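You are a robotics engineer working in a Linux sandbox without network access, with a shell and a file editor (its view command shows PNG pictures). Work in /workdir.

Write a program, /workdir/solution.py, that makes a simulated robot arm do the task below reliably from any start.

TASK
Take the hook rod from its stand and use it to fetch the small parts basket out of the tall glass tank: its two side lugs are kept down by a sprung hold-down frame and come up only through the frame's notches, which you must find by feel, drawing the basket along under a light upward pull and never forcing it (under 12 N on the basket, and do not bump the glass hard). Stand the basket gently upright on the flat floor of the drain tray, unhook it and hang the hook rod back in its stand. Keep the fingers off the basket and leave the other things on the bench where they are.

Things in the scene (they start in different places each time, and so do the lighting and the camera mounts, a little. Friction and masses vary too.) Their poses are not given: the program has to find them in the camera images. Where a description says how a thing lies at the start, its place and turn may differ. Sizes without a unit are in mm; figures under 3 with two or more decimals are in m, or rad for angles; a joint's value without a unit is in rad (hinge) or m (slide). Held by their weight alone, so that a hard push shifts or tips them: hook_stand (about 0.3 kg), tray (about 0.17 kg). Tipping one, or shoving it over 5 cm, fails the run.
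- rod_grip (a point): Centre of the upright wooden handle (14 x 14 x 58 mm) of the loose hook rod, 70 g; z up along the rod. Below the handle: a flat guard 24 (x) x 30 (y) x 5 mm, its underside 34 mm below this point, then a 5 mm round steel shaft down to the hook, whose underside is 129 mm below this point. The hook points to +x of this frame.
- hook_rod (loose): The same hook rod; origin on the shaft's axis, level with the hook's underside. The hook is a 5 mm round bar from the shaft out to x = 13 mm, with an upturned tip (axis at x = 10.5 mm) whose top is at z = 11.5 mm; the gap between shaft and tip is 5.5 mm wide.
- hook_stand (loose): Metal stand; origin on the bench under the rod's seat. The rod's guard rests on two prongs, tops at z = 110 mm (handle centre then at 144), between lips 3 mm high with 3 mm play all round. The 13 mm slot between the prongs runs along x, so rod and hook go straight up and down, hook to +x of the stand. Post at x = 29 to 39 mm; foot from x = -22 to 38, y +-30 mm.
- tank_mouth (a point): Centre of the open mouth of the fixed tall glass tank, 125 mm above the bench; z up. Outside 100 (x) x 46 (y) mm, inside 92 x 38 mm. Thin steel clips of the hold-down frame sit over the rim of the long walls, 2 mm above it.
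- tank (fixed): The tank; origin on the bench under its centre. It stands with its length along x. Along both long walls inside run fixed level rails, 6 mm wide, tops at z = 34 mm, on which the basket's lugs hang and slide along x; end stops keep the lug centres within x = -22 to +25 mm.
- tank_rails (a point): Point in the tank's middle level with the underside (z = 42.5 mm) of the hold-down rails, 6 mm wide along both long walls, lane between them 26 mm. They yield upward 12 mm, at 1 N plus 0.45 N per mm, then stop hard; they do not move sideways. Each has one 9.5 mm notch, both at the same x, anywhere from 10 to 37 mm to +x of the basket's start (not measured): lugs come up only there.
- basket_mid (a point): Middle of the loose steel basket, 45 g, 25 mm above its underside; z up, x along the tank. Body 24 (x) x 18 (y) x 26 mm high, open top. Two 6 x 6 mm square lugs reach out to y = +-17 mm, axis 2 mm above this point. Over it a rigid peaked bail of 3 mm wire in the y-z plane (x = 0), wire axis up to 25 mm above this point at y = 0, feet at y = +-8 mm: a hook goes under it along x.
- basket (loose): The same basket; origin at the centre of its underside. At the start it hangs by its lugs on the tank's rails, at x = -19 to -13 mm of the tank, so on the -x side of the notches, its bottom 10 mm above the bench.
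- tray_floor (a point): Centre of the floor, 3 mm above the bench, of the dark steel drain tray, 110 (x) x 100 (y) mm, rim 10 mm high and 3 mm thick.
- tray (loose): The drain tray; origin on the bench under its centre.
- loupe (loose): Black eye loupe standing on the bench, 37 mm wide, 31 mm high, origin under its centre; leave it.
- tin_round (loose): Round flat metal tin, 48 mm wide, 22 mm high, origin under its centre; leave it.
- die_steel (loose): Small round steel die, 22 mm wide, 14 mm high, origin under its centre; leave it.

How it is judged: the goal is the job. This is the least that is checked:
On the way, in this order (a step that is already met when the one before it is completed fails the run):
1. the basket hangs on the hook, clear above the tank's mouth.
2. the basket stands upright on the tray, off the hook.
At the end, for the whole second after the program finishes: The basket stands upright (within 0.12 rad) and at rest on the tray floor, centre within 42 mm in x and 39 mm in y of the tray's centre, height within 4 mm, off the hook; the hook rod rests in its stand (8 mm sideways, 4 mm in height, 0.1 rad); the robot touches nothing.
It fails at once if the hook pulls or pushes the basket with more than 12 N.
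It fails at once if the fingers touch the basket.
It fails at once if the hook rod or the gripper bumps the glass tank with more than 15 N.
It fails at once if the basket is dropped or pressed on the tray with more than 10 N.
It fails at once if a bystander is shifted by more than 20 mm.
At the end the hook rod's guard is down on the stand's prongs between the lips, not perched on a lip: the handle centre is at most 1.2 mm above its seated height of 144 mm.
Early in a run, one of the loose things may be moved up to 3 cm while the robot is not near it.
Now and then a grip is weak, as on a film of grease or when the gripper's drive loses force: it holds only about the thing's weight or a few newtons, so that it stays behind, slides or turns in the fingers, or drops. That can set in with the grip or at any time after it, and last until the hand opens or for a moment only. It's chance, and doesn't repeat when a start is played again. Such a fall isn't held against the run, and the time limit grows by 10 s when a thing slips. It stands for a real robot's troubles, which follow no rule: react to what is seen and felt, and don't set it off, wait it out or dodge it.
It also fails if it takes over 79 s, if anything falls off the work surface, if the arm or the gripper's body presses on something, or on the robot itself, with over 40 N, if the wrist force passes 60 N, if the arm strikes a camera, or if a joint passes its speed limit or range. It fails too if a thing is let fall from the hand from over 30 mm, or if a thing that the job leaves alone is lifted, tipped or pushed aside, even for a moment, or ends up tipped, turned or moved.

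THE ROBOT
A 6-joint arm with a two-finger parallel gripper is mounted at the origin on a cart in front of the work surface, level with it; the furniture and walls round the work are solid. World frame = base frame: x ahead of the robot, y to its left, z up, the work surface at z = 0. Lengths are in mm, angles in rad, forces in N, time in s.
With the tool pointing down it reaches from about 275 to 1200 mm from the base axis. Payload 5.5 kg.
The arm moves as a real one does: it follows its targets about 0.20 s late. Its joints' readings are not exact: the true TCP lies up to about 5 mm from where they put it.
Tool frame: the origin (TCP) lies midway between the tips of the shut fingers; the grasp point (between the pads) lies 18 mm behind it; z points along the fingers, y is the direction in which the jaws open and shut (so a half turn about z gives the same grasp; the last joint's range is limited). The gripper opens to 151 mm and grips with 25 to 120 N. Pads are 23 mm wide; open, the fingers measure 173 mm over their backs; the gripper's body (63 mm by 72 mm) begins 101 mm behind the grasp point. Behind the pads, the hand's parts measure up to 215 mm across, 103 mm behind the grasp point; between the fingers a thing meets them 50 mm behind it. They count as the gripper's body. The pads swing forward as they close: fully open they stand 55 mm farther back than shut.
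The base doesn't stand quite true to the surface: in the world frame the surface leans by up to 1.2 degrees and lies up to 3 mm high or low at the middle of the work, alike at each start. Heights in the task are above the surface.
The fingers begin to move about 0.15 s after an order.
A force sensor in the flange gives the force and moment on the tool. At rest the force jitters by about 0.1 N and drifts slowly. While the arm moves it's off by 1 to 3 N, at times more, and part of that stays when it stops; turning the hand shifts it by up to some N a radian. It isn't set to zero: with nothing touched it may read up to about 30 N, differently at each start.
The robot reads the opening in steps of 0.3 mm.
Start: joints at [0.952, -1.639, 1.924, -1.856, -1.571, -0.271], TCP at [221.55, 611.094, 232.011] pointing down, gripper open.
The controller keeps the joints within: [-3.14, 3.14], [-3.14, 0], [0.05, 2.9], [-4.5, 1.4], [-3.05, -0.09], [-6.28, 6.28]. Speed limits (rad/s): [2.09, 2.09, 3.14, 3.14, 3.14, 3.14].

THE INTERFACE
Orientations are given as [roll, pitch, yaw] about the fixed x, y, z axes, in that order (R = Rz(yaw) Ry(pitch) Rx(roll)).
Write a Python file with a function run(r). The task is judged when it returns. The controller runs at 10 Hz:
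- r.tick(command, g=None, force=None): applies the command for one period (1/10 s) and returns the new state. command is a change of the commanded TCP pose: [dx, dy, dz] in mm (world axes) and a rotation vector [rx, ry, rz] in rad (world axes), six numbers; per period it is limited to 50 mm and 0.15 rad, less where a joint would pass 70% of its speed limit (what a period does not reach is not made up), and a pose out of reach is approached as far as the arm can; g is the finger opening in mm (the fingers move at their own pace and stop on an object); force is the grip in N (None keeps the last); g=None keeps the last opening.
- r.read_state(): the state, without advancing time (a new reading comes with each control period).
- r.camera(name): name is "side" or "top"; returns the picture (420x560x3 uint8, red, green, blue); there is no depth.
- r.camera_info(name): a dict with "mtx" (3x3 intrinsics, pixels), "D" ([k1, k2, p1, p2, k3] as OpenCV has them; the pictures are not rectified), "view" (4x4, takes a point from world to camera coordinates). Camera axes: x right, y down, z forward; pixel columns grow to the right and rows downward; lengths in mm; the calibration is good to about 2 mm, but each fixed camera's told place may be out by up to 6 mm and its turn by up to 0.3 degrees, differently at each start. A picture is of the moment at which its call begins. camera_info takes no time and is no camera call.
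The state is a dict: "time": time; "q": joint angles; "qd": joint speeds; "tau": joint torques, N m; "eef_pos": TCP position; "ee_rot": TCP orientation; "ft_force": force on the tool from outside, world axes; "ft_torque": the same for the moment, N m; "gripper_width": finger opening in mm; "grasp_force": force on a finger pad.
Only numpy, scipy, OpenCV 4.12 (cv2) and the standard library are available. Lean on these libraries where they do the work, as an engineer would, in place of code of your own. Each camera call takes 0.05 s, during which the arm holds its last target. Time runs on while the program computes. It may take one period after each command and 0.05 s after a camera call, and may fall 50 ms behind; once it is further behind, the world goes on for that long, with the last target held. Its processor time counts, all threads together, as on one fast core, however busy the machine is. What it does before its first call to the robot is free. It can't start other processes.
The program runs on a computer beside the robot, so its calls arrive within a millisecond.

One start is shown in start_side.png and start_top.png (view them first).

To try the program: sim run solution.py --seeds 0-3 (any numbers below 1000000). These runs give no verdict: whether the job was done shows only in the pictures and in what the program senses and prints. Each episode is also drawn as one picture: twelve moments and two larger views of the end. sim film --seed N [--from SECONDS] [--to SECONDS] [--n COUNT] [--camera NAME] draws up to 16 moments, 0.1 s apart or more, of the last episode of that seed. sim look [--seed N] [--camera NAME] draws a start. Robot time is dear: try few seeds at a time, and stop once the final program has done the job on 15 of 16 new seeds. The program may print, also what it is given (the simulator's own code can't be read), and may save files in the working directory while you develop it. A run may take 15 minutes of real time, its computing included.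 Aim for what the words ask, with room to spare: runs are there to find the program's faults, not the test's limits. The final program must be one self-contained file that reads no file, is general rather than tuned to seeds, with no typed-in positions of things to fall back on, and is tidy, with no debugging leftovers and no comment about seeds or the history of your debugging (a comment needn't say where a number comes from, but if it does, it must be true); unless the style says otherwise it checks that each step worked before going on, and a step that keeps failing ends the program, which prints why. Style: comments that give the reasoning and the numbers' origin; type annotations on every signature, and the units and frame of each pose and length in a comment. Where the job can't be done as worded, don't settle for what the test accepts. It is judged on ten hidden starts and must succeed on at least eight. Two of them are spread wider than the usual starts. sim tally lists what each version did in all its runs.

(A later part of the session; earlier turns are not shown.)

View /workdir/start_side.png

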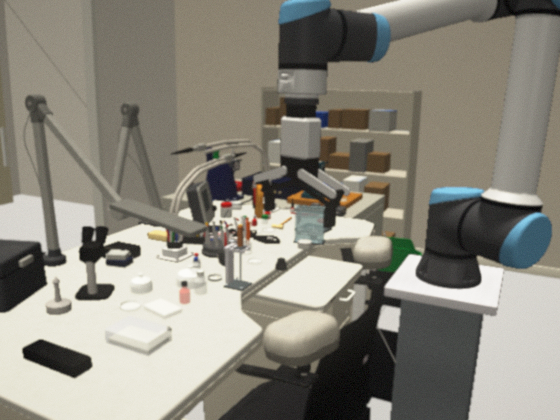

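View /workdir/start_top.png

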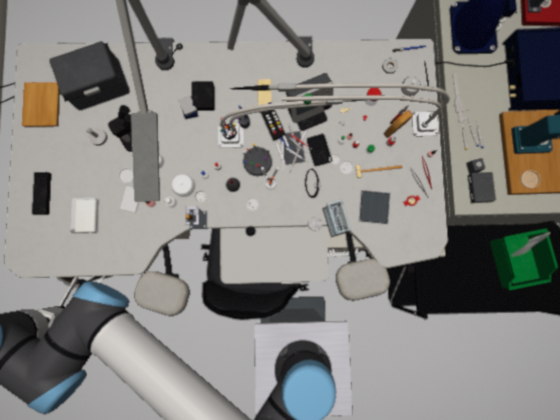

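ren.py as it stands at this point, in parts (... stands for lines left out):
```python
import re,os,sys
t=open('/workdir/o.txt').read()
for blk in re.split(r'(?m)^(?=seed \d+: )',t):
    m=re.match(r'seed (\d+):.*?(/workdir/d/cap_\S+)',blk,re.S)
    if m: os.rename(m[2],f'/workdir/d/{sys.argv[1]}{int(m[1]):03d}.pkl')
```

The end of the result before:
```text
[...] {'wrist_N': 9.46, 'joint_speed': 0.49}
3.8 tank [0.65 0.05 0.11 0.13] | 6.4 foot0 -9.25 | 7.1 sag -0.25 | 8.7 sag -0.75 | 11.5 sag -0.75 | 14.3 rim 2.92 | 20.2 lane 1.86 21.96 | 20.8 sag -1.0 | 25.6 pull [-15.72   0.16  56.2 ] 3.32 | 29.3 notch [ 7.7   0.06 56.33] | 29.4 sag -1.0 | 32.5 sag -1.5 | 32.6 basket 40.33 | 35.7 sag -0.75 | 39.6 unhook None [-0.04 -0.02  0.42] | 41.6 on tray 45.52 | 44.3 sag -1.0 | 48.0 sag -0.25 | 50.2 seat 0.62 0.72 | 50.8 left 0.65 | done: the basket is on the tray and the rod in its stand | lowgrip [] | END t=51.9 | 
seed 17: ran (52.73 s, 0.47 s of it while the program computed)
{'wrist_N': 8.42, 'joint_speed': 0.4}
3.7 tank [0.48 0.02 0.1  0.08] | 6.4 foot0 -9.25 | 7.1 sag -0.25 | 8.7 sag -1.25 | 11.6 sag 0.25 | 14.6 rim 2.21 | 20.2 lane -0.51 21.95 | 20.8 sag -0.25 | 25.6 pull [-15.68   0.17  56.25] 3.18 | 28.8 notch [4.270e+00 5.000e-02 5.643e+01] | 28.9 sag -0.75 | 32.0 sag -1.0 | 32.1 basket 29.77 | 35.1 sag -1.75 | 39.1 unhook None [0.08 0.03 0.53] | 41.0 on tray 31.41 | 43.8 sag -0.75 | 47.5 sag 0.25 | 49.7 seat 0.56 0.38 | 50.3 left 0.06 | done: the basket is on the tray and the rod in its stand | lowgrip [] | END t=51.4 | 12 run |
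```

```bash
cd /workdir; cat > t10.py <<'E'
from t7 import *
import re,solution
txt=open('all.txt').read()
def load(sd):
    blk=[b for b in re.split(r'(?m)^(?=seed \d+: )',txt) if b.startswith(f'seed {sd}: ')][-1]
    off=np.array(re.search(r' side 0\.\d+ \[(.*?)\]',blk)[1].split(),float);first=True
    for cam,s,im in samples(f'd/r{sd:03d}.pkl'):
        if first:
            p=s['eef_pos'].copy();p[2]=195;cam.K[:2,2]+=cam.project(p+off@cam.R[:2])-cam.project(p);first=False
        yield cam,s,im
if __name__=='__main__':
  rows=[]
  for sd in map(int,sys.argv[1:]):
    for cam,s,im in list(load(sd))[:11]:
        st=side_strip(cam,im,s['eef_pos'],7,np.arange(24,-24.,-.5),np.arange(65,-35.,-.5))
        f=handle_foot(cam,im,s['eef_pos'],s['ee_rot'][2]-np.pi/2)
        o=np.clip(st[...,::-1]*1.3,0,255).astype(np.uint8);cv2.putText(o,'%.1f %s'%(s['time'],f),(0,12),0,.4,(0,0,255));rows.append(o)
    while len(rows)%11: rows.append(rows[0]*0)
  cv2.imwrite('d/a.png',cv2.resize(np.vstack([np.hstack(rows[i:i+11]) for i in range(0,len(rows),11)]),None,fx=1.8,fy=1.8))
E
python3 t10.py 14 12 15 0
```

View /workdir/d/a.png

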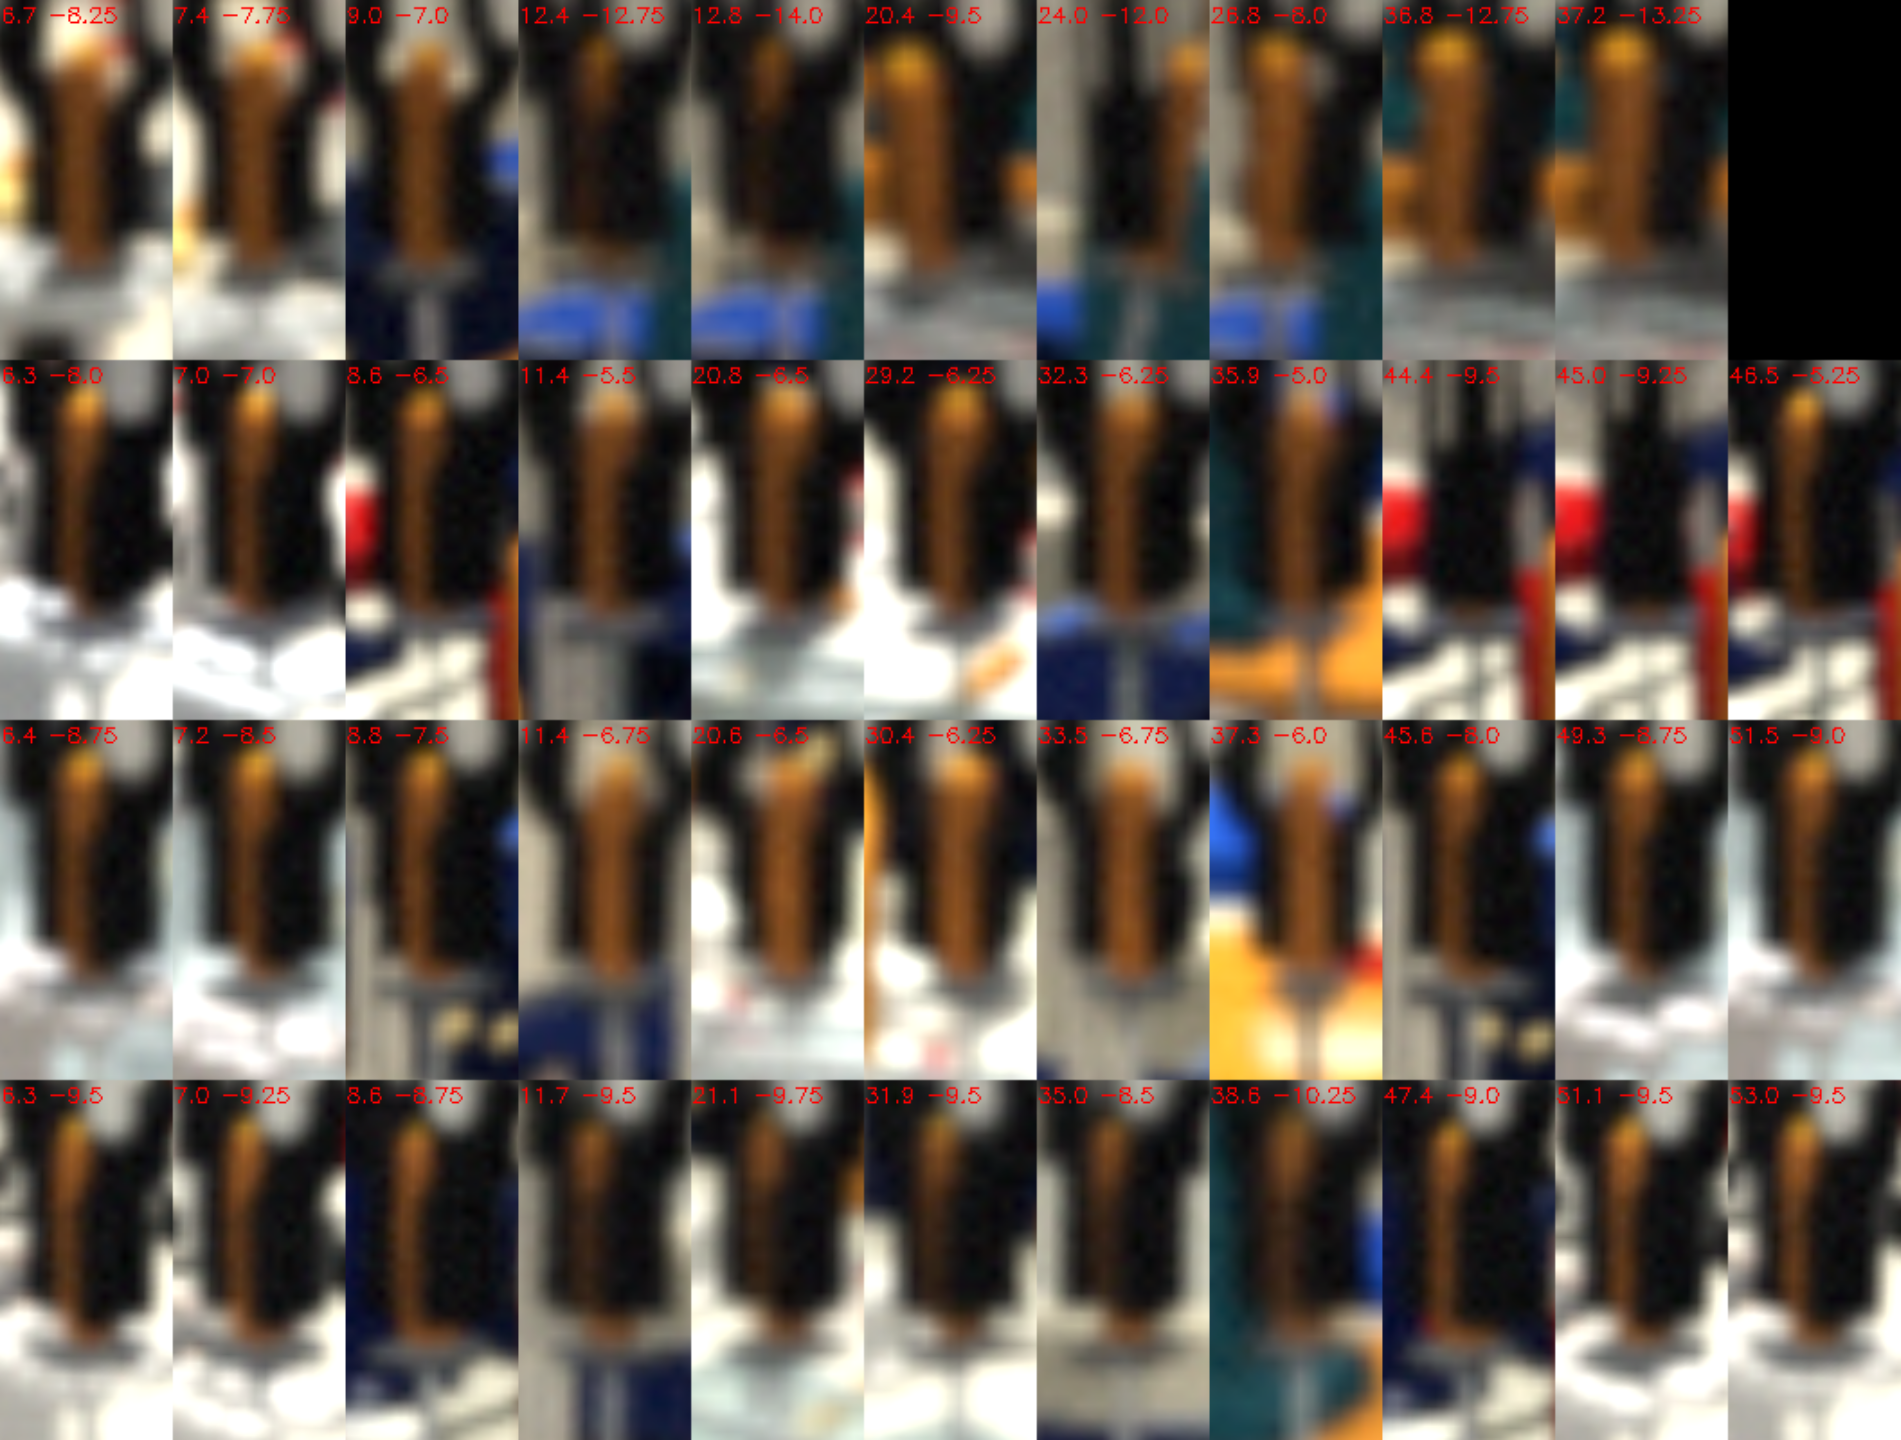

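```bash
cd /workdir; python3 - <<'E'
from ed import Ed
e=Ed()
e.rep('wood = colour[:, 0] - colour[:, 2]\n','wood = np.maximum(colour[:, 0] - colour[:, 2], 0)  # blue things behind must not make an edge\n')
e.save()
E
cat > t11.py <<'E'
from t10 import *
ROD=Shape([(0,-2,2,-2,2,0,95),(1,-12,12,-15,15,95,100)])
def line(side,im,bg,point):
    difference=np.abs(im-bg).sum(2)
    across, heights = np.arange(-45, 45.1, 0.5), np.arange(4.0, 90)
    strip = np.minimum(side_strip(side, difference, point, 0, across, heights), 60)
    ridge = gaussian_filter1d(strip, 3, axis=1) - gaussian_filter1d(strip, 12, axis=1)
    slopes = np.arange(-0.3, 0.301, 0.01)
    lines = np.array([np.mean([np.interp(across + s * h, across, row) for h, row in zip(heights, ridge)], 0) for s in slopes])
    i, j = np.unravel_index(np.argmax(lines), lines.shape);return across[j],slopes[i],lines[i,j]
E1=[];E2=[]
for sd in range(18):
    d=pickle.load(open(f'd/r{sd:03d}.pkl','rb'));S=[x[2] for x in d['shots'] if x[0]=='side'];bg=np.mean(S[:3],0,dtype=np.float32)
    out=[];o2=[]
    for cam,s,im in load(sd):
        yaw=s['ee_rot'][2]-np.pi/2;f=handle_foot(cam,im,s['eef_pos'],yaw);out.append(np.nan if f is None else f)
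        if 260<s['eef_pos'][2]<280:
            im=im*np.median((bg[::6,::6].sum(2)+1)/(im[::6,::6].sum(2)+1));pt=s['eef_pos']-108*UP
            a,sl,sc=line(cam,im,bg,pt);fr=cam.facing(pt)
            def po(p): 
                return fr.point(0,a+p[0],p[2]),turned(fr.yaw)@Rotation.from_euler('x',-(sl+p[1])).as_matrix()@turned(yaw-fr.yaw)@np.eye(3)
            def po2(p):
                o,R_=po([p[0]-50*p[1],p[1],p[2]]);return o,R_
            p,ex=cam.fit(im,ROD,po2,(1,.02,1),bg)
            o2.append('[%.1f %.2f %.0f|%.1f %.3f %.1f %.2f]'%(a,sl,sc,a+p[0]-50*p[1],sl+p[1],p[2],ex));E1.append(sl);E2.append(sl+p[1])
    print(sd,np.array(out)-out[0]);print('     ',*o2)
print(np.percentile(np.abs(E1),[50,80,90]),np.percentile(np.abs(E2),[50,80,90]))
E
python3 t11.py
```

```text
0 [ 0.    0.25  1.    0.25  0.    0.    1.   -0.25  0.5   0.25  0.25 -1.25 -1.  ]
      [-2.0 0.02 19|0.7 0.003 -1.2 0.70] [1.0 0.01 17|-1.9 0.001 3.7 0.81] [-1.0 0.02 21|1.8 -0.014 -1.6 0.70]
1 [0.   0.25 0.75 0.   0.   1.   0.   0.25 0.25 0.25 0.  ]
      [-2.0 0.05 18|-0.6 0.010 -0.7 0.69] [1.5 -0.01 14|-1.9 0.010 0.2 0.76] [-0.5 0.01 20|-0.5 0.019 -1.9 0.75]
2 [ 0.    0.25  0.5   0.    0.25  0.25  0.25  1.    0.75  0.    0.   -1.25 -1.25]
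      [-2.0 0.00 19|-0.5 0.004 -0.5 0.58] [2.5 -0.06 17|-0.3 -0.059 -1.0 0.77] [-3.0 0.00 18|-0.1 -0.004 -0.6 0.74]
3 [ 0.    0.    0.25  0.5   0.25  1.    0.5   0.25  0.5  -0.5  -0.25]
      [-1.0 0.01 19|0.0 -0.001 0.3 0.68] [-5.5 0.05 17|-5.9 0.039 -0.6 0.70] [-1.5 0.04 19|-1.4 0.020 1.1 0.71]
4 [ 0.    0.    1.25  0.5   0.    1.    0.75  0.    0.75  0.5   0.5  -1.25 -1.25 -3.   -2.25]
      [-1.5 0.03 20|1.0 -0.011 -1.2 0.52] [0.5 -0.01 17|-2.5 0.026 0.6 0.72] [-1.0 0.03 17|1.8 -0.012 -1.3 0.53]
5 [ 0.   -0.5   0.25 -1.5   0.5   0.75  0.25  1.   -1.    0.    0.25]
      [5.0 -0.08 17|2.2 -0.028 -2.2 0.62] [3.5 -0.11 15|-0.2 0.004 3.6 0.61] [-1.0 0.06 18|2.7 -0.027 -2.6 0.57]
6 [ 0.   -0.25  1.25  0.5  -0.5   1.5   0.75  0.75  0.5   0.    0.  ]
      [-3.0 0.05 19|-0.7 -0.002 -0.4 0.54] [-1.0 0.03 16|-1.1 0.005 -0.2 0.79] [-3.0 0.06 20|-0.6 0.001 -0.3 0.54]
7 [ 0.    0.    0.25  0.5   0.   -0.25 -0.25  0.   -0.5  -0.25  0.  ]
      [-3.5 0.08 21|-1.0 0.045 0.6 0.46] [2.0 -0.04 15|-1.3 0.019 -0.2 0.65] [-2.0 0.08 19|0.6 0.039 1.2 0.61]
8 [ 0.    0.   -0.5  -1.25 -1.5  -2.25 -1.25 -0.5  -0.5  -0.5  -0.25]
      [-3.0 0.03 19|-1.6 0.025 1.4 0.54] [1.0 0.00 18|-0.2 -0.008 -0.7 0.78] [-1.0 0.03 19|-1.9 0.026 0.7 0.61]
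9 [ 0.    0.25  0.25 -1.25 -1.25  0.25  0.   -0.75  0.75  0.    0.  ]
      [-1.0 0.02 19|0.7 -0.012 -0.2 0.67] [1.5 -0.02 18|-2.0 0.041 0.1 0.72] [-2.0 0.03 20|1.1 -0.017 -0.1 0.72]
10 [ 0.    0.5   1.25  1.   -0.25  1.5   1.    0.75  0.5   0.5   0.5 ]
      [-1.0 0.06 18|1.1 0.012 -1.4 0.52] [2.5 -0.03 17|0.4 -0.011 -1.0 0.75] [2.0 -0.02 22|1.7 0.019 -0.8 0.56]
11 [0.   0.   0.5  0.75 0.75 1.25 1.5  2.   0.25 0.   0.25]
      [-3.5 0.09 13|-1.1 0.026 0.1 0.71] [1.5 -0.01 15|-0.2 -0.025 0.9 0.86] [-3.0 0.09 12|0.7 -0.004 -0.8 0.65]
12 [ 0.    0.75  0.75  1.75  1.    1.    1.    2.25 -2.25 -2.    2.25 -2.75 -1.   -1.  ]
      [3.5 -0.06 18|-2.2 0.002 1.2 0.65] [-2.5 0.00 19|-2.7 0.015 0.4 0.58] [5.5 -0.12 18|-0.4 -0.021 0.2 0.77] [3.0 -0.05 18|-1.1 -0.015 1.1 0.75] [-7.5 0.05 18|-5.0 0.021 -0.2 0.75] [0.0 -0.06 19|-5.4 0.027 0.4 0.76]
13 [ 0.    0.    0.    0.5   0.5   0.75  0.75  2.    0.   -0.5   0.  ]
      [-4.0 0.09 17|0.2 0.004 -1.0 0.60] [-1.5 0.06 17|-1.1 0.005 0.6 0.83] [-2.5 0.06 19|-0.1 0.007 -1.9 0.54]
14 [ 0.    0.5   1.25  1.25  0.75 -1.     nan  0.25 -4.5  -5.  ]
      [-3.0 0.09 18|0.8 0.003 -0.5 0.58] [-1.0 -0.01 16|-2.4 -0.000 1.5 0.75] [-1.0 0.00 16|-2.6 0.001 1.1 0.78] [13.5 -0.18 17|12.4 -0.200 3.3 0.91] [5.5 0.02 15|4.6 0.021 -1.0 0.75]
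15 [ 0.    0.    0.5   1.25  1.5   1.75  1.25  2.    0.    0.   -0.5 ]
      [-4.5 0.05 17|-0.2 -0.024 0.3 0.66] [1.0 -0.14 15|-2.9 -0.004 -1.6 0.88] [-3.5 0.04 18|-1.2 0.001 -0.7 0.62]
16 [ 0.    0.25  0.5   0.5   0.75  0.75  1.25  0.5   0.75  0.25 -0.5 ]
      [-0.5 0.00 17|-1.3 0.015 -1.4 0.77] [-3.0 0.05 13|-1.2 -0.009 0.4 0.56] [1.0 -0.02 18|-0.8 0.014 -2.3 0.79]
17 [ 0.    0.    1.   -0.25  0.    0.75  0.75  1.5   0.5  -0.25 -0.5 ]
      [-1.0 0.02 20|-0.1 0.008 -0.3 0.60] [0.5 -0.04 17|-1.2 0.017 -0.1 0.82] [-0.5 0.02 21|0.5 0.010 -0.8 0.64]
[0.04 0.06 0.09] [0.01 0.03 0.03]
```

```bash
cd /workdir; python3 - <<'E'
from ed import Ed
e=Ed()
e.rep('''BASKET = Shape(''','''SHAFT_AND_GUARD = Shape([(0, -2, 2, -2, 2, 0, 95), (1, -12, 12, -15, 15, 95, 100)])
BASKET = Shape(''')
e.rep('if max(scores) < 0.25:','if max(scores) < 0.2:')
e.between('def find_again','# ------------------------------------------------------------------ watching','''def find_again(top: Camera, image: Array, shape: Shape, last: Place) -> Optional[Place]:
    """Find a loose thing within 50 mm (15 pixels) of where it was, since it may have been moved 30 mm."""
    score, rough = top.match(cues(image), shape, last.origin, last.yaw + np.array([-0.3, -0.15, 0, 0.15, 0.3]), 15)
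    note("again", score)
    return refine(top, image, shape, rough) if score > 0.5 else None


''')
e.rep('''# ------------------------------------------------------------------ the arm
''','''def shaft_line(side: Camera, image: Array, empty: Array, hook: Array) -> Optional[tuple[float, float]]:
    """How the rod lies across the camera's line of sight, or None if it is not to be seen.

    Returns how far (mm) its lower end is to the left of the world point hook, and how much
    (rad) it leans to the left. empty is a picture without the rod there.
    """
    # Roughly: the thin line along which the two pictures differ most.
    across, heights = np.arange(-45, 45.1, 0.5), np.arange(4.0, 90)
    strip = np.minimum(side_strip(side, np.abs(image - empty).sum(2), hook, 0, across, heights), 60)
    ridge = gaussian_filter1d(strip, 3, axis=1) - gaussian_filter1d(strip, 12, axis=1)
    leans = np.arange(-0.3, 0.301, 0.01)
    lines = np.array([np.mean([np.interp(across + lean * h, across, row) for h, row in zip(heights, ridge)], 0)
                      for lean in leans])
    i, j = np.unravel_index(np.argmax(lines), lines.shape)
    frame = side.facing(hook)

    def pose_of(p: Array) -> Pose:  # shift (mm), lean about the shaft's middle (rad), height (mm)
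        lean = Rotation.from_euler("x", -(leans[i] + p[1])).as_matrix()
        return frame.point(0, across[j] + p[0] - 50 * p[1], p[2]), turned(frame.yaw) @ lean

    p, explained = side.fit(image, SHAFT_AND_GUARD, pose_of, (1, 0.02, 1), empty)
    note("askew", explained, across[j] + p[0] - 50 * p[1], leans[i] + p[1])
    return (float(across[j] + p[0] - 50 * p[1]), float(leans[i] + p[1])) if explained > 0.4 else None


# ------------------------------------------------------------------ the arm
''')
e.rep("HOLD = 108.0      # TCP over the hook's underside: fingertips 8 mm above the guard","HOLD = 112.0      # TCP over the hook's underside: 12 mm of wood shows under the fingertips")
i=e.s.index('    def __init__(self, r: Any) -> None:\n        self.arm = Arm(r)');j=e.s.index('def note(')
e.s=e.s[:i]+'''    def __init__(self, r: Any) -> None:
        self.arm = Arm(r)
        self.top, self.side = Camera(r, "top"), Camera(r, "side")
        self.hook = -HOLD * UP     # from the TCP to the hook's origin, mm, upright rod's axes
        self.foot_over_hook = 0.0  # mm, as handle_foot reads it; set at the first grip
        self.seated_foot: Optional[float] = None  # its reading (mm) before that grip, fingers open
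        self.may_be_askew = False  # the rod has moved in the fingers
        self.rim_felt = False
        self.hooked = False
        self.stand, self.tank, self.tray, self.backdrop = self.survey()

    # ---- finding things

    def correct(self, camera: Camera, image: Array, empty: Array) -> bool:
        """Shift the camera's picture so that the finger pads show where the joints put them.

        In the pictures the pads of a tilted hand lag towards the wrist, by about 2.5 mm per rad.
        """
        rot = self.arm.rot.as_matrix()
        tcp = self.arm.at() - 2.5 * abs(self.arm.tilt) * rot[:, 2]
        shape = pads(self.arm.state["gripper_width"])
        fits = []
        # Mount and joints together may be out by 18 mm, more than one fit pulls in.
        for start in ((0, 0), (-7, -7), (-7, 7), (7, -7), (7, 7)):
            p, explained = camera.fit(image, shape, lambda q: (tcp + (q + start) @ camera.R[:2], rot), (1, 1), empty)
            fits.append((explained, p + start))
        explained, shift = max(fits, key=lambda fit: fit[0])
        note(camera.name, explained, shift)
        if explained < 0.6 or np.linalg.norm(shift) > 22:
            return False
        camera.K[:2, 2] += camera.project(tcp + shift @ camera.R[:2]) - camera.project(tcp)
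        return True

    def survey(self) -> tuple[Place, Place, Place, Array]:
        """Correct both cameras near the stand, and end above the rod.

        Returns the stand, the tank, the tray and a side picture with the hand out of the way.
        """
        arm, top, side = self.arm, self.top, self.side
        bare = top.grab()
        stand = find(top, bare, "stand")
        arm.wait(1, OPEN)
        # Each try shows the black pads against another background: (x, y) from the stand for the
        # top camera, and the height for the side one, with the fingertips over the handle's 173.
        for x, y, hover in ((20, 70, 195), (50, 50, 188), (0, 95, 205)):
            # Tilted, the hand hides neither its pads from above nor the stand from either camera.
            arm.move(stand.origin + (x, y, 300), 0.0, -0.8)
            arm.wait(4)
            above, backdrop = top.grab(), side.grab(3)
            if not self.correct(top, above, bare):
                continue
            stand = find_again(top, above, FULL_STAND, stand) or find(top, above, "stand")
            arm.move(stand.point(0, 0, hover), stand.yaw, 0.0)
            tank, tray = find(top, bare, "tank"), find(top, bare, "tray")
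            arm.wait(3)
            beside = side.grab(2)
            unmoved = side.change(backdrop, beside, EMPTY_STAND, stand.pose()) < NOISE
            if unmoved and self.correct(side, beside, backdrop):
                break
        else:
            raise Failed("the cameras do not show the finger pads, or the stand keeps moving")

        # The side view gives the bench's height there, and a second opinion across its line of sight.
        frame = side.facing(stand.origin)
        (across, up), explained = side.fit(
            backdrop, FULL_STAND, lambda p: (frame.point(0, p[0], p[1]), turned(stand.yaw)), (1, 1), rounds=4)
        note("stand side", across, up, explained)
        if explained < 0.7 or abs(across) > 5 or abs(up) > 10:
            across, up = 0.0, 0.0  # a poor fit is worse than none: the grip allows 10 mm in height
        origin = top.at_height(top.project(stand.point(0, 0, 110)), 110 + up) - 110 * UP
        stand = Place(origin + turned(frame.yaw)[:, 1] * across / 2, stand.yaw)
        note("places", *stand, *tank, *tray)
        return stand, tank.shifted(0, 0, up), tray, backdrop

    # ---- the rod as a tool

    def hook_at(self, tcp: Optional[Array] = None) -> Array:
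        """World position (mm) of the hook's origin with the TCP here, or where it is now."""
        return (self.arm.at() if tcp is None else tcp) + turned(self.arm.yaw) @ self.hook

    def go(self, point: Array, yaw: Optional[float] = None, speed: float = 300.0, guarded: bool = False) -> None:
        """Bring the hook's origin to a world point (mm) at up to speed (mm/s)."""
        yaw = self.arm.yaw if yaw is None else yaw
        self.arm.move(point - turned(yaw) @ self.hook, yaw, speed=speed, guarded=guarded)

    def go_to_height(self, place: Place, z: float, speed: float = 150.0) -> None:
        """Bring the hook straight up or down to z (mm) over this place's origin."""
        self.go(np.append(self.hook_at(self.arm.target)[:2], place.origin[2] + z), speed=speed)

    def lower_to(self, point: Array, speed: float) -> None:
        """Go down to a point (mm) just over a support, and keep to it if the rod slides on the way."""
        arm = self.arm
        for _ in range(3):
            arm.watch_grip = not arm.grip_is_weak()
            try:
                self.go(point, speed=speed)
                arrived = True
            except Slipped:
                arrived = False
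            arm.watch_grip = False
            arm.wait(2)
            if not self.holds_rod():
                raise Failed("the rod fell out of the fingers")
            if not self.follow_slip() and arrived:
                return
        print("the rod keeps sliding")

    def foot(self) -> Optional[float]:
        """Height (mm) over the TCP at which the handle's foot is seen, or None if it is hidden."""
        tcp = self.arm.at()
        return handle_foot(self.side, self.side.grab(2), tcp, self.arm.yaw)

    def follow_slip(self) -> bool:
        """Look at the rod; if it has slid by twice the gauge's 2 mm scatter, take that into account."""
        foot = self.foot()
        slid = 0.0 if foot is None else self.hook[2] + self.foot_over_hook - foot
        note("sag", None if foot is None else slid)
        if abs(slid) < 4:
            return False
        print(f"the rod slid {slid:.0f} mm in the fingers")
        self.hook = self.hook - slid * UP
        self.may_be_askew = True
        return True

    def check_grip(self) -> None:
        if self.follow_slip():
            raise Slipped("the grip does not hold")

    def holds_rod(self) -> bool:
        """The 14 mm handle reads 11 mm under full grip."""
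        return bool(8 < self.arm.state["gripper_width"] < 17)

    def open_hand(self, opening: float = OPEN) -> None:
        self.arm.watch_grip = False
        self.arm.wait(5, opening)

    def shut_hand(self) -> None:
        self.arm.wait(7, 0.0)
        if not self.holds_rod():
            raise Failed("the fingers shut but the rod is not between them")

    def straighten_rod(self, over: Array) -> None:
        """Measure at this world point (mm) how the rod has turned and shifted between the pads, and
        make up for it. Both show only to a camera that looks along the jaws."""
        arm = self.arm
        self.go(over, self.side.facing(over).yaw)
        arm.wait(4)
        point = self.hook_at()
        line = shaft_line(self.side, self.side.grab(3), self.backdrop, point)
        if line is not None:  # else go on as it is: each approach ahead is guarded by touch
            left, lean = line
            self.hook = Rotation.from_euler("x", lean).apply(self.hook + (0, left, 0))
            arm.move(point - turned(arm.yaw) @ self.hook, tilt=arm.tilt + lean)
        self.may_be_askew = False

    # ---- the rod and its stand

    def take_rod(self) -> None:
        """Grip the rod and draw it up out of the stand; if the grip is weak, put it back and grip anew."""
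        arm = self.arm
        for _ in range(4):
            self.hook = -HOLD * UP
            arm.move(self.stand.point(0, 0, SEAT_Z + HOLD), self.stand.yaw, 0.0, speed=120)
            arm.zero(1)
            if self.seated_foot is None:
                self.seated_foot = self.foot()
            self.shut_hand()
            if arm.grip_is_weak():
                print("the fingers press too weakly: gripping again")
                self.open_hand()
                continue
            if self.foot_over_hook:
                self.follow_slip()
            else:  # the rod has not left its seat yet
                foot = self.foot()
                note("foot0", foot)
                if foot is None:
                    raise Failed("the handle is not to be seen between the fingers")
                self.foot_over_hook = foot + HOLD
            self.may_be_askew = False
            try:
                arm.watch_grip = True
                for z in (SEAT_Z + 15, TRAVEL_Z):  # a first look while the rod could not fall far
                    self.go(self.stand.point(0, 0, z), speed=130, guarded=True)
                    arm.wait(3)
                    self.check_grip()
                return
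            except Retry as trouble:
                print(f"{trouble}: putting the rod back to grip again")
                arm.watch_grip = False
                arm.wait(3)
                if self.holds_rod():
                    self.follow_slip()
                    self.seat_rod()
                self.open_hand()
        raise Failed("the rod will not come out of its stand")

    def seat_rod(self) -> None:
        """Lower the rod, from in or over the slot, until its guard lies between the lips."""
        arm, stand = self.arm, self.stand
        if stand.local(self.hook_at())[2] > 100:  # the hook has yet to pass between the prongs (110)
            for y in (0, 4, -4):
                self.lower_to(stand.point(0, y, 119), 120)
                arm.zero(0)
                if arm.probe(-UP, 16, 15, 2.5) is None:
                    break
                self.go_to_height(stand, 119)
            else:
                raise Failed("the hook does not go into the stand's slot")
            self.follow_slip()
        # With 3 mm of play each way, steps of 3.5 mm cannot jump over the seat.
        for x, y in 3.5 * np.array([(0, 0), (0, 1), (0, -1), (1, 0), (-1, 0), (1, 1), (-1, -1), (1, -1), (-1, 1)]):
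            self.lower_to(stand.point(x, y, SEAT_Z + 7), 120)
            arm.zero(0)
            hit = arm.probe(-UP, stand.local(self.hook_at())[2] - SEAT_Z + 3, 4, 1.6)
            arm.wait(2)
            # On a lip the rod is 3 mm high. Sight tells that even if the rod has slid in the fingers.
            foot = self.foot()
            if foot is not None:
                high = stand.local(arm.at())[2] + foot - self.foot_over_hook - SEAT_Z
                high -= 0.0 if hit is None else 1.0  # the probe backed off
            else:
                high = 0.0 if hit is None else stand.local(self.hook_at(hit))[2] - SEAT_Z
            note("seat", None if hit is None else stand.local(self.hook_at(hit))[2] - SEAT_Z, high)
            if high < 1.6:
                return
            print("the guard is on a lip: trying beside it")
            self.follow_slip()
            self.go_to_height(stand, SEAT_Z + 7)
        raise Failed("the rod's guard does not go down between the lips")

    def hang_rod(self) -> None:
        """Carry the rod back from travelling height, seat it and let go."""
        arm, over = self.arm, self.stand.point(0, 0, TRAVEL_Z)
        if not self.may_be_askew:
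            self.go(over, self.stand.yaw)
            arm.wait(2)
            self.follow_slip()
        if self.may_be_askew:
            self.straighten_rod(over)
            self.go(over, self.stand.yaw)
            arm.wait(2)
            self.follow_slip()
        if not self.holds_rod():
            raise Failed("the rod fell on the way back")
        for _ in range(3):
            self.seat_rod()
            self.open_hand()
            foot, rise = self.foot(), self.stand.local(arm.at())[2] - SEAT_Z - HOLD
            note("left", None if foot is None else foot + rise - self.seated_foot)
            if foot is None or self.seated_foot is None or foot + rise - self.seated_foot < 1.5:
                return
            print("the rod sits on a lip: seating it again")
            self.shut_hand()
            self.go_to_height(self.stand, SEAT_Z + 7)
        raise Failed("the rod does not stay in its seat")

    def withdraw(self) -> None:
        """Lift the open hand 50 mm clear of the handle."""
        self.arm.move(self.stand.point(0, 0, 225))
        self.arm.wait(3)

    # ---- in the tank

    def in_tank(self, tcp: Optional[Array] = None) -> Array:
        """The hook's origin in the tank's frame (mm) with the TCP here, or where it is now."""
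        return self.tank.local(self.hook_at(tcp))

    def feel_rim(self) -> None:
        """Take the tank's height from a touch on the rim of its +x wall."""
        # The hook, 15 mm long, lies across that 4 mm wall with 5 mm to spare either way.
        self.go(self.tank.point(53, 0, TRAVEL_Z), self.tank.yaw - np.pi)
        self.arm.wait(2)
        self.check_grip()
        self.go(self.tank.point(53, 0, RIM_Z + 9), speed=60)
        self.arm.zero(2)
        hit = self.arm.probe(-UP, 16, 4, 1.5)  # arm and rod yield only 1 mm per 8 N, hence so slowly
        if hit is None:
            self.check_grip()
            raise Retry("the tank's rim was not felt")
        note("rim", self.in_tank(hit)[2] - RIM_Z)
        self.tank = self.tank.shifted(0, 0, self.in_tank(hit)[2] - RIM_Z + 0.3)  # 0.3: yield at the touch
        self.rim_felt = True
        self.go_to_height(self.tank, RIM_Z + 6)

    def enter_tank(self) -> None:
        """Lower the hook into the lane on the +x side of the basket, and feel the lane's middle.

        The hook is turned to the tank's -x: behind the basket there is hardly room to lower it.
        """
        arm = self.arm
        if self.rim_felt:
            self.go(self.tank.point(ENTRY_X, 0, TRAVEL_Z), self.tank.yaw - np.pi)
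            arm.zero(1)
            self.check_grip()
        else:
            self.feel_rim()
            self.go(self.tank.point(ENTRY_X, 0, RIM_Z + 6))
        self.go(self.tank.point(ENTRY_X, 0, PASS_Z + 12), speed=90, guarded=True)
        self.go(self.tank.point(ENTRY_X, 0, PASS_Z), speed=20, guarded=True)
        arm.zero(2)

        across, edges = turned(self.tank.yaw)[:, 1], []
        for way, reach in ((1, 18), (-1, 8)):
            hit = arm.probe(way * across, reach, 8, 0.3)
            if hit is None:  # a weak grip lets the rod turn before it pushes that hard
                self.may_be_askew = True
                raise Slipped("the rod gives way against the rail")
            edges.append(self.in_tank(hit)[1])
            if way == 1:
                self.go(self.tank.point(ENTRY_X, edges[0] - LANE_PLAY + 3, PASS_Z), speed=40)
        note("lane", np.mean(edges), edges[0] - edges[1])
        if abs(edges[0] - edges[1] - LANE_PLAY) > 3:
            self.may_be_askew = True
            raise Retry("the lane feels the wrong width")
        self.tank = self.tank.shifted(0, float(np.mean(edges)), 0)

    def hook_bail(self) -> None:
        """Slide the hook under the bail until the shaft has met it, wherever the basket hangs."""
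        self.go(self.tank.point(ENTRY_X, 0, PASS_Z))
        self.arm.wait(2)
        self.check_grip()
        if self.arm.probe(-turned(self.tank.yaw)[:, 0], ENTRY_X - HOOKED_X, 12, 1.0) is not None:
            raise Retry("the hook is blocked on its way under the bail")
        self.hooked = True
        self.go(self.tank.point(HOOKED_X + 1.5, 0, PASS_Z))  # the bail is now mid-gap

    def pull(self) -> Optional[float]:
        """Lift the lugs against the frame. Returns the pull (N), or None if nothing holds back."""
        arm = self.arm
        arm.zero(1)
        for z in (PULL_Z, PULL_Z + 2, PULL_Z + 4, PULL_Z + 6):
            if arm.probe(UP, z - self.in_tank(arm.target)[2], 12, 4.0) is not None:
                arm.wait(2)
            pulls = []
            for _ in range(3):
                arm.wait(1)
                pulls.append(-arm.force()[2])
            note("pull", self.in_tank(), np.mean(pulls))
            if np.mean(pulls) > 2.2:
                if self.in_tank()[2] < PULL_Z - 4:  # the tip is 6.5 mm higher than the gap
                    self.hooked = False
                    raise Retry("the bail rests on the hook's tip")
                return float(np.mean(pulls))
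        self.check_grip()
        return None

    def draw_to_notch(self, pull: float, end: float) -> bool:
        """Draw the basket towards tank x = end (mm) until the frame snaps down past the lugs.

        The pull (N) then falls to the basket's weight, 0.45 N; the line is drawn half way.
        """
        arm = self.arm
        start, y, z = self.in_tank(arm.target)
        slack_at = None
        for x in np.linspace(start, end, int(abs(end - start) / (7 * DT)) + 2)[1:]:  # 7 mm/s
            arm.step(self.tank.point(x, y, z) - turned(arm.yaw) @ self.hook)
            force = arm.force()
            if np.hypot(force[0], force[1]) > 2.5 or -force[2] > 7:
                break
            if -force[2] > (pull + 0.45) / 2:
                slack_at = None
            elif slack_at is None:
                slack_at = arm.at()
            else:  # twice running is no noise
                arm.step(slack_at)
                arm.wait(1)
                note("notch", self.in_tank())
                self.check_grip()  # a sliding rod would slacken the pull too
                return True
        arm.step(arm.at())
        return False

    def free_basket(self) -> None:
        """Bring the lugs up through the notches."""
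        arm = self.arm
        pull, end = self.pull(), LAST_X
        for _ in range(5):
            if pull is None or self.draw_to_notch(pull, end):
                held = arm.target
                # Under the frame, 12 mm more would take over 6 N; through the notches, nothing.
                if arm.probe(UP, 12, 12, 3.5) is None:
                    self.check_grip()
                    return
                arm.move(held)
                arm.wait(3)
                pull = max(-arm.force()[2], 2.2)
            else:
                end = HOOKED_X if end == LAST_X else LAST_X
        raise Retry("the notches were not found")

    def lift_basket(self) -> None:
        """Raise the basket clear of the tank and see that it came along."""
        x, y, _ = self.in_tank(self.arm.target)
        self.arm.watch_grip = False  # from here on the way to a support is onward
        self.go(self.tank.point(x, y, CARRY_Z), speed=90, guarded=True)
        self.arm.wait(3)
        if not self.holds_rod():
            raise Slipped("the rod stayed in the tank")
        if self.follow_slip():
            self.go_to_height(self.tank, CARRY_Z)
            self.arm.wait(3)
        hanging = Place(self.hook_at(), self.arm.yaw).shifted(BAIL_X, 0, -HANG)
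        change = self.side.change(self.backdrop, self.side.grab(2), BASKET, hanging.pose())
        note("basket", change)
        if change < NOISE:
            self.hooked = False
            raise Retry("the hook came up empty")

    def regrip_in_tank(self, sunk: bool) -> None:
        """Stand the rod in the basket or on the tank's floor, where the walls keep it up, and take
        it afresh. sunk: it has slid down there already."""
        arm = self.arm
        floor = 12.0 if self.hooked else 4.0  # under the hook, measured by touch
        if not sunk:
            self.go_to_height(self.tank, PASS_Z, 40)
            # Beyond x = 12 the guard would land on the frame's clips; the shaft pushes the basket back.
            self.go(self.tank.point(min(self.in_tank(arm.target)[0], 12), 0, PASS_Z), speed=20)
            arm.zero(2)
            # A weak grip lets the rod slide back up unfelt; it rests on the floor all the same.
            arm.probe(-UP, PASS_Z - floor + 2, 6, 1.5)
        self.open_hand(22.0)
        # The guard may lie as high as the clips (top at 132), so the fingertips go no lower.
        x, y, z = self.tank.local(arm.target)
        arm.move(self.tank.point(x, y, min(z, 136.0)), speed=60, guarded=True)
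        arm.zero(0)
        self.shut_hand()
        self.hook = np.array([0, self.hook[1], floor - min(z, 136.0)])
        self.may_be_askew = True
        self.go_to_height(self.tank, PASS_Z - 4, 40)  # the handle's foot is in view again
        arm.wait(3)
        self.follow_slip()
        self.go_to_height(self.tank, PASS_Z)

    def recover(self, slipped: bool) -> None:
        """After a failed step, get a good grip if need be and go to where the step begins."""
        arm = self.arm
        arm.watch_grip = False
        arm.wait(3)
        self.follow_slip()
        x, y, z = self.in_tank()
        inside = abs(x) < 46 and abs(y) < 19 and (z < RIM_Z or self.hooked)
        sunk = not self.holds_rod() or z < 33  # at 30 the guard is level with the rim
        if inside and (sunk or (slipped and self.hooked)):
            self.regrip_in_tank(sunk)
            slipped = False
        elif not self.holds_rod():
            raise Failed("the rod fell onto the bench")
        elif inside and z < PULL_Z + 20:
            self.go_to_height(self.tank, PASS_Z, 30)
        if self.hooked:
            return
        if inside and z < PULL_Z + 20:  # back away from the bail before rising
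            self.go(self.tank.point(ENTRY_X, 0, PASS_Z), speed=30)
        self.go_to_height(self.tank, TRAVEL_Z)
        if slipped:  # the stand sets the rod upright as well
            self.hang_rod()
            self.take_rod()
        elif self.may_be_askew:
            self.straighten_rod(self.hook_at(arm.target))

    def fetch_basket(self) -> None:
        """From the rod over its stand to the basket hanging over the tank."""
        for _ in range(4):
            try:
                self.arm.watch_grip = True
                if not self.hooked:
                    self.enter_tank()
                    self.hook_bail()
                self.free_basket()
                self.lift_basket()
                return
            except Retry as trouble:
                print(f"{trouble}: trying again")
                self.recover(isinstance(trouble, Slipped))
        raise Failed("the basket does not come out of the tank")

    # ---- on the tray

    def look_down(self) -> Array:
        """A top picture with the hand just beyond the tray, where it hides neither tray nor stand."""
        self.go(self.top.facing(self.tray.origin).point(70, 0, CARRY_Z), speed=220)
        self.arm.wait(2)
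        return self.top.grab()

    def set_basket_down(self) -> None:
        """Stand the basket in the middle of the tray and take the hook out of its bail."""
        arm = self.arm
        # The bench's height is known at the stand and the tank; its slope is carried on to the tray.
        line = self.tank.origin - self.stand.origin
        onward = np.clip((self.tray.origin - self.tank.origin)[:2] @ line[:2] / (line[:2] @ line[:2]), -1, 1)
        self.tray = Place(np.append(self.tray.origin[:2], self.tank.origin[2] + onward * line[2]), self.tray.yaw)

        # Either may have been moved since the survey; one that is hidden now keeps its last place.
        before = self.look_down()
        self.tray = find_again(self.top, before, TRAY, self.tray) or self.tray
        stand = find_again(self.top, before, EMPTY_STAND, self.stand) or self.stand
        note("stand moved", stand.origin - self.stand.origin, stand.yaw - self.stand.yaw, *self.tray)
        if np.linalg.norm(stand.origin - self.stand.origin) > 2:  # else the place of the grip is more exact
            self.stand = stand

        spot = Place(self.tray.point(0, 0, 3), arm.yaw)  # the basket's underside, with the rod's axes
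        # The tip clears the bail 6.5 mm below where the basket lands, and the hook meets the
        # basket's rim 15 mm below: aim between the two, and lower if the basket comes up again.
        for drop in (11.0, 14.0, 17.0):
            self.lower_to(spot.point(-BAIL_X, 0, HANG + 30), 150)
            self.lower_to(spot.point(-BAIL_X, 0, HANG + 6), 50)
            arm.zero(0)
            if arm.probe(-UP, 6 + drop, 10, 2.0) is not None:  # on the rim
                arm.move(arm.target + 3 * UP)
            if self.follow_slip():
                self.go_to_height(spot, HANG - drop, 20)
            arm.move(arm.target - 15 * turned(arm.yaw)[:, 0], speed=15)  # the tip is then 5 mm past the wire
            arm.wait(2)
            self.go_to_height(spot, 70, 60)  # the bail's top is at 52
            change = self.top.change(before, self.look_down(), BASKET, spot.pose())
            note("on tray", change)
            if change > 2 * NOISE:
                return
            print("the basket is still on the hook: trying lower")
        raise Failed("the basket does not come off the hook")


'''+e.s[j:]
e.rep('''        job.hang_rod()
''','''        job.hang_rod()
        job.withdraw()
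''')
e.rep('''FACES = np''','''NOISE = 6.0           # grey levels; well over Camera.change between pictures of the same thing
FACES = np''')
e.save()
E
sed -i 's/108\./112./' rec.py
cat > inj.py <<'E'

# fault injection for development: (method, delay s, kind), chosen by the stand's position hash
import json
PLAN=json.load(open('/workdir/plan.json'))
class Inj:
    t=None;kind=None;on=False;done=False;n=0
def _wrap(name,delay,kind):
    f=getattr(Job,name)
    def g(s,*a,**k):
        if Inj.t is None: Inj.t=REC.t()+delay;Inj.kind=kind
        return f(s,*a,**k)
    setattr(Job,name,g)
_tick=Rec.tick
def _t(s,c,g=None,f=None):
    if Inj.t is not None and not Inj.done and s.t()>=Inj.t:
        k=Inj.kind
        if not Inj.on: print('%.1f INJECT'%s.t(),k);Inj.on=True
        if g is not None and g>15: Inj.done=True
        elif k[1] and Inj.n>=k[1]: Inj.done=True;g=0.
        else: g=k[0];Inj.n+=1
        if Inj.done: Inj.n=0;Inj.end=s.t()
    st=_tick(s,c,g,f)
    if Inj.on and Inj.kind[2] and (not Inj.done or s.t()<Inj.end+.45) and 8<st['gripper_width']<17: st=dict(st,grasp_force=80.)
    return st
Rec.tick=_t
_r2=run
def run(r):
    key=int(abs(r.camera_info('top')['view'][0][3])*10)
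    print('key',key)
    if str(key) in PLAN: _wrap(*PLAN[str(key)])
    _r2(r)
E
cat > plan.py <<'E'
import pickle,json,sys
P=eval(sys.argv[1]);out={}
for sd,v in P.items():
    d=pickle.load(open(f'/workdir/d/s{sd:03d}.pkl','rb'));out[int(abs(d['top_i']['view'][0][3])*10)]=v
json.dump(out,open('/workdir/plan.json','w'))
E
# kind = (opening, ticks or 0 for until opened, hide it from grasp_force)
python3 plan.py "{12:('hook_bail',1.5,(13.9,0,1)),13:('enter_tank',1.0,(14.05,2,1)),15:('enter_tank',7.,(13.95,0,1))}"; ./go.sh 12-15 i inj.py >/dev/null; bash sm.sh
```

```text

seed 12: ran (54.73 s, 1.18 s of it while the program computed)
{'wrist_N': 8.8, 'joint_speed': 0.38}
key 439 | 3.8 tank [0.73 0.08 0.14 0.18] | 6.6 foot0 -11.25 | 7.3 sag -0.75 | 8.9 sag -1.0 | 11.6 sag -0.75 | 14.9 rim 1.39 | 20.5 lane -0.58 22.0 | 21.1 sag -0.75 | 22.0 INJECT [13.9, 0, 1] | 25.9 pull [-1.577e+01  4.000e-02  5.617e+01] 3.07 | 29.4 notch [ 6.02e+00 -3.00e-02  5.63e+01] | 29.5 sag -1.0 | 30.8 sag -1.25 | 32.7 sag -2.0 | 32.8 basket 103.88 | 36.5 sag -2.0 | 37.3 sag -1.75 | 39.6 sag -1.75 | 42.8 on tray 51.79 | 45.5 sag -1.5 | 46.3 sag -1.25 | 48.0 sag -1.25 | 49.1 sag -1.0 | 51.8 seat 0.35 1.13 | 52.4 left 0.59 | done: the basket is on the tray and the rod in its stand | lowgrip [22.2 22.3 22.4 22.5 22.6 22.7 22.8 22.9 23.  23.1 23.2 23.3 23.4 23.5 | 23.6 23.7 23.8 23.9 24.  24.1 24.2 24.3 24.4 24.5 24.6 24.7 24.8 24.9 | 25.  25.1] | END t=53.4 | 
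seed 13: ran (11.95 s, 0.6 s of it while the program computed)
{'wrist_N': 9.52, 'joint_speed': 0.45}
key 826 | 3.8 tank [0.8  0.17 0.03 0.21] | 6.5 foot0 -11.75 | 7.2 sag -0.5 | 8.8 sag -0.75 | 9.8 INJECT [14.05, 2, 1] | the fingers lost their force: trying again | 10.7 sag 42.25 | the rod slid 42 mm in the fingers | stopped: the rod fell onto the bench | lowgrip [10.  10.2 10.2 10.4 10.4 10.6] | END t=10.6 | 
seed 14: ran (57.01 s, 0.76 s of it while the program computed)
{'wrist_N': 9.0, 'joint_speed': 0.52}
key 809 | 4.0 tank [0.61 0.2  0.13 0.08] | 6.7 foot0 -12.0 | 7.4 sag -0.5 | 9.0 sag -1.25 | 12.3 sag -0.5 | 15.4 rim 2.25 | 21.6 lane 4.16 22.02 | 22.2 sag -1.25 | 27.0 pull [-1.575e+01  2.000e-02  5.616e+01] 3.6 | 31.7 notch [14.34 -0.06 56.31] | 31.8 sag -2.0 | 33.1 sag -1.75 | 35.0 sag -1.5 | 35.1 basket 30.51 | 38.5 sag 0.0 | 39.3 sag -1.25 | 41.6 sag 0.25 | 44.7 on tray 38.4 | 48.0 sag -1.5 | 48.8 sag -1.5 | 50.5 sag -1.0 | 51.6 sag -0.5 | 54.1 seat 0.59 0.39 | 54.7 left 1.33 | done: the basket is on the tray and the rod in its stand | lowgrip [] | END t=55.7 | 
seed 15: ran (51.94 s, 0.74 s of it while the program computed)
{'wrist_N': 9.05, 'joint_speed': 0.41}
key 742 | 3.9 tank [0.62 0.08 0.21 0.24] | 6.8 foot0 -11.75 | 7.5 sag -0.25 | 9.1 sag -0.75 | 11.6 sag -1.75 | 14.7 rim 2.21 | 16.1 INJECT [13.95, 0, 1] | the rod gives way against the rail: trying again | 20.3 sag -2.5 | 24.3 askew 0.72 7.06 -0.05 | 25.7 sag -2.97 | 26.5 sag -3.47 | 28.2 sag -3.72 | 29.3 sag -3.97 | 31.9 seat 0.13 3.67 | the guard is on a lip: trying beside it | 32.0 sag -4.22 | the rod slid -4 mm in the fingers | 32.5 sag 0.25 | 34.1 seat 4.28 3.81 | the guard is on a lip: trying beside it | 34.2 sag -0.25 | 34.7 sag 0.25 | 36.4 seat 3.9 3.93 | the guard is on a lip: trying beside it | 36.5 sag -0.5 | 37.0 sag -0.5 | 38.8 seat 3.55 3.57 | the guard is on a lip: trying beside it | 38.9 sag -1.0 | 39.6 sag -0.5 | 40.8 seat 5.93 5.95 | the guard is on a lip: trying beside it | 40.9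 sag -0.5 | 41.6 sag -0.75 | 43.5 seat 3.07 4.11 | the guard is on a lip: trying beside it | 43.6 sag -1.5 | 44.3 sag -1.25 | 45.6 seat 5.48 6.54 | the guard is on a lip: trying beside it | 45.7 sag -1.25 | 46.2 sag -1.0 | 48.2 seat 2.67 3.69 | the guard is on a lip: trying beside it | 48.3 sag -1.25 | 49.0 sag -1.75 | 50.4 seat 5.09 6.15 | the guard is on a lip: trying beside it | 50.5 sag -1.5 | stopped: the rod's guard does not go down between the lips | lowgrip [16.3 16.4 16.5 16.6 16.7 16.8 16.9 17.  17.1 17.2 17.3 17.4 17.5 17.6 | 17.7 17.8 17.9 18.  18.1 18.2 18.3 18.4 18.5 18.6 18.7 18.8 18.9 19. | 19.1 19.2] | END t=50.6 | 4 run |
```

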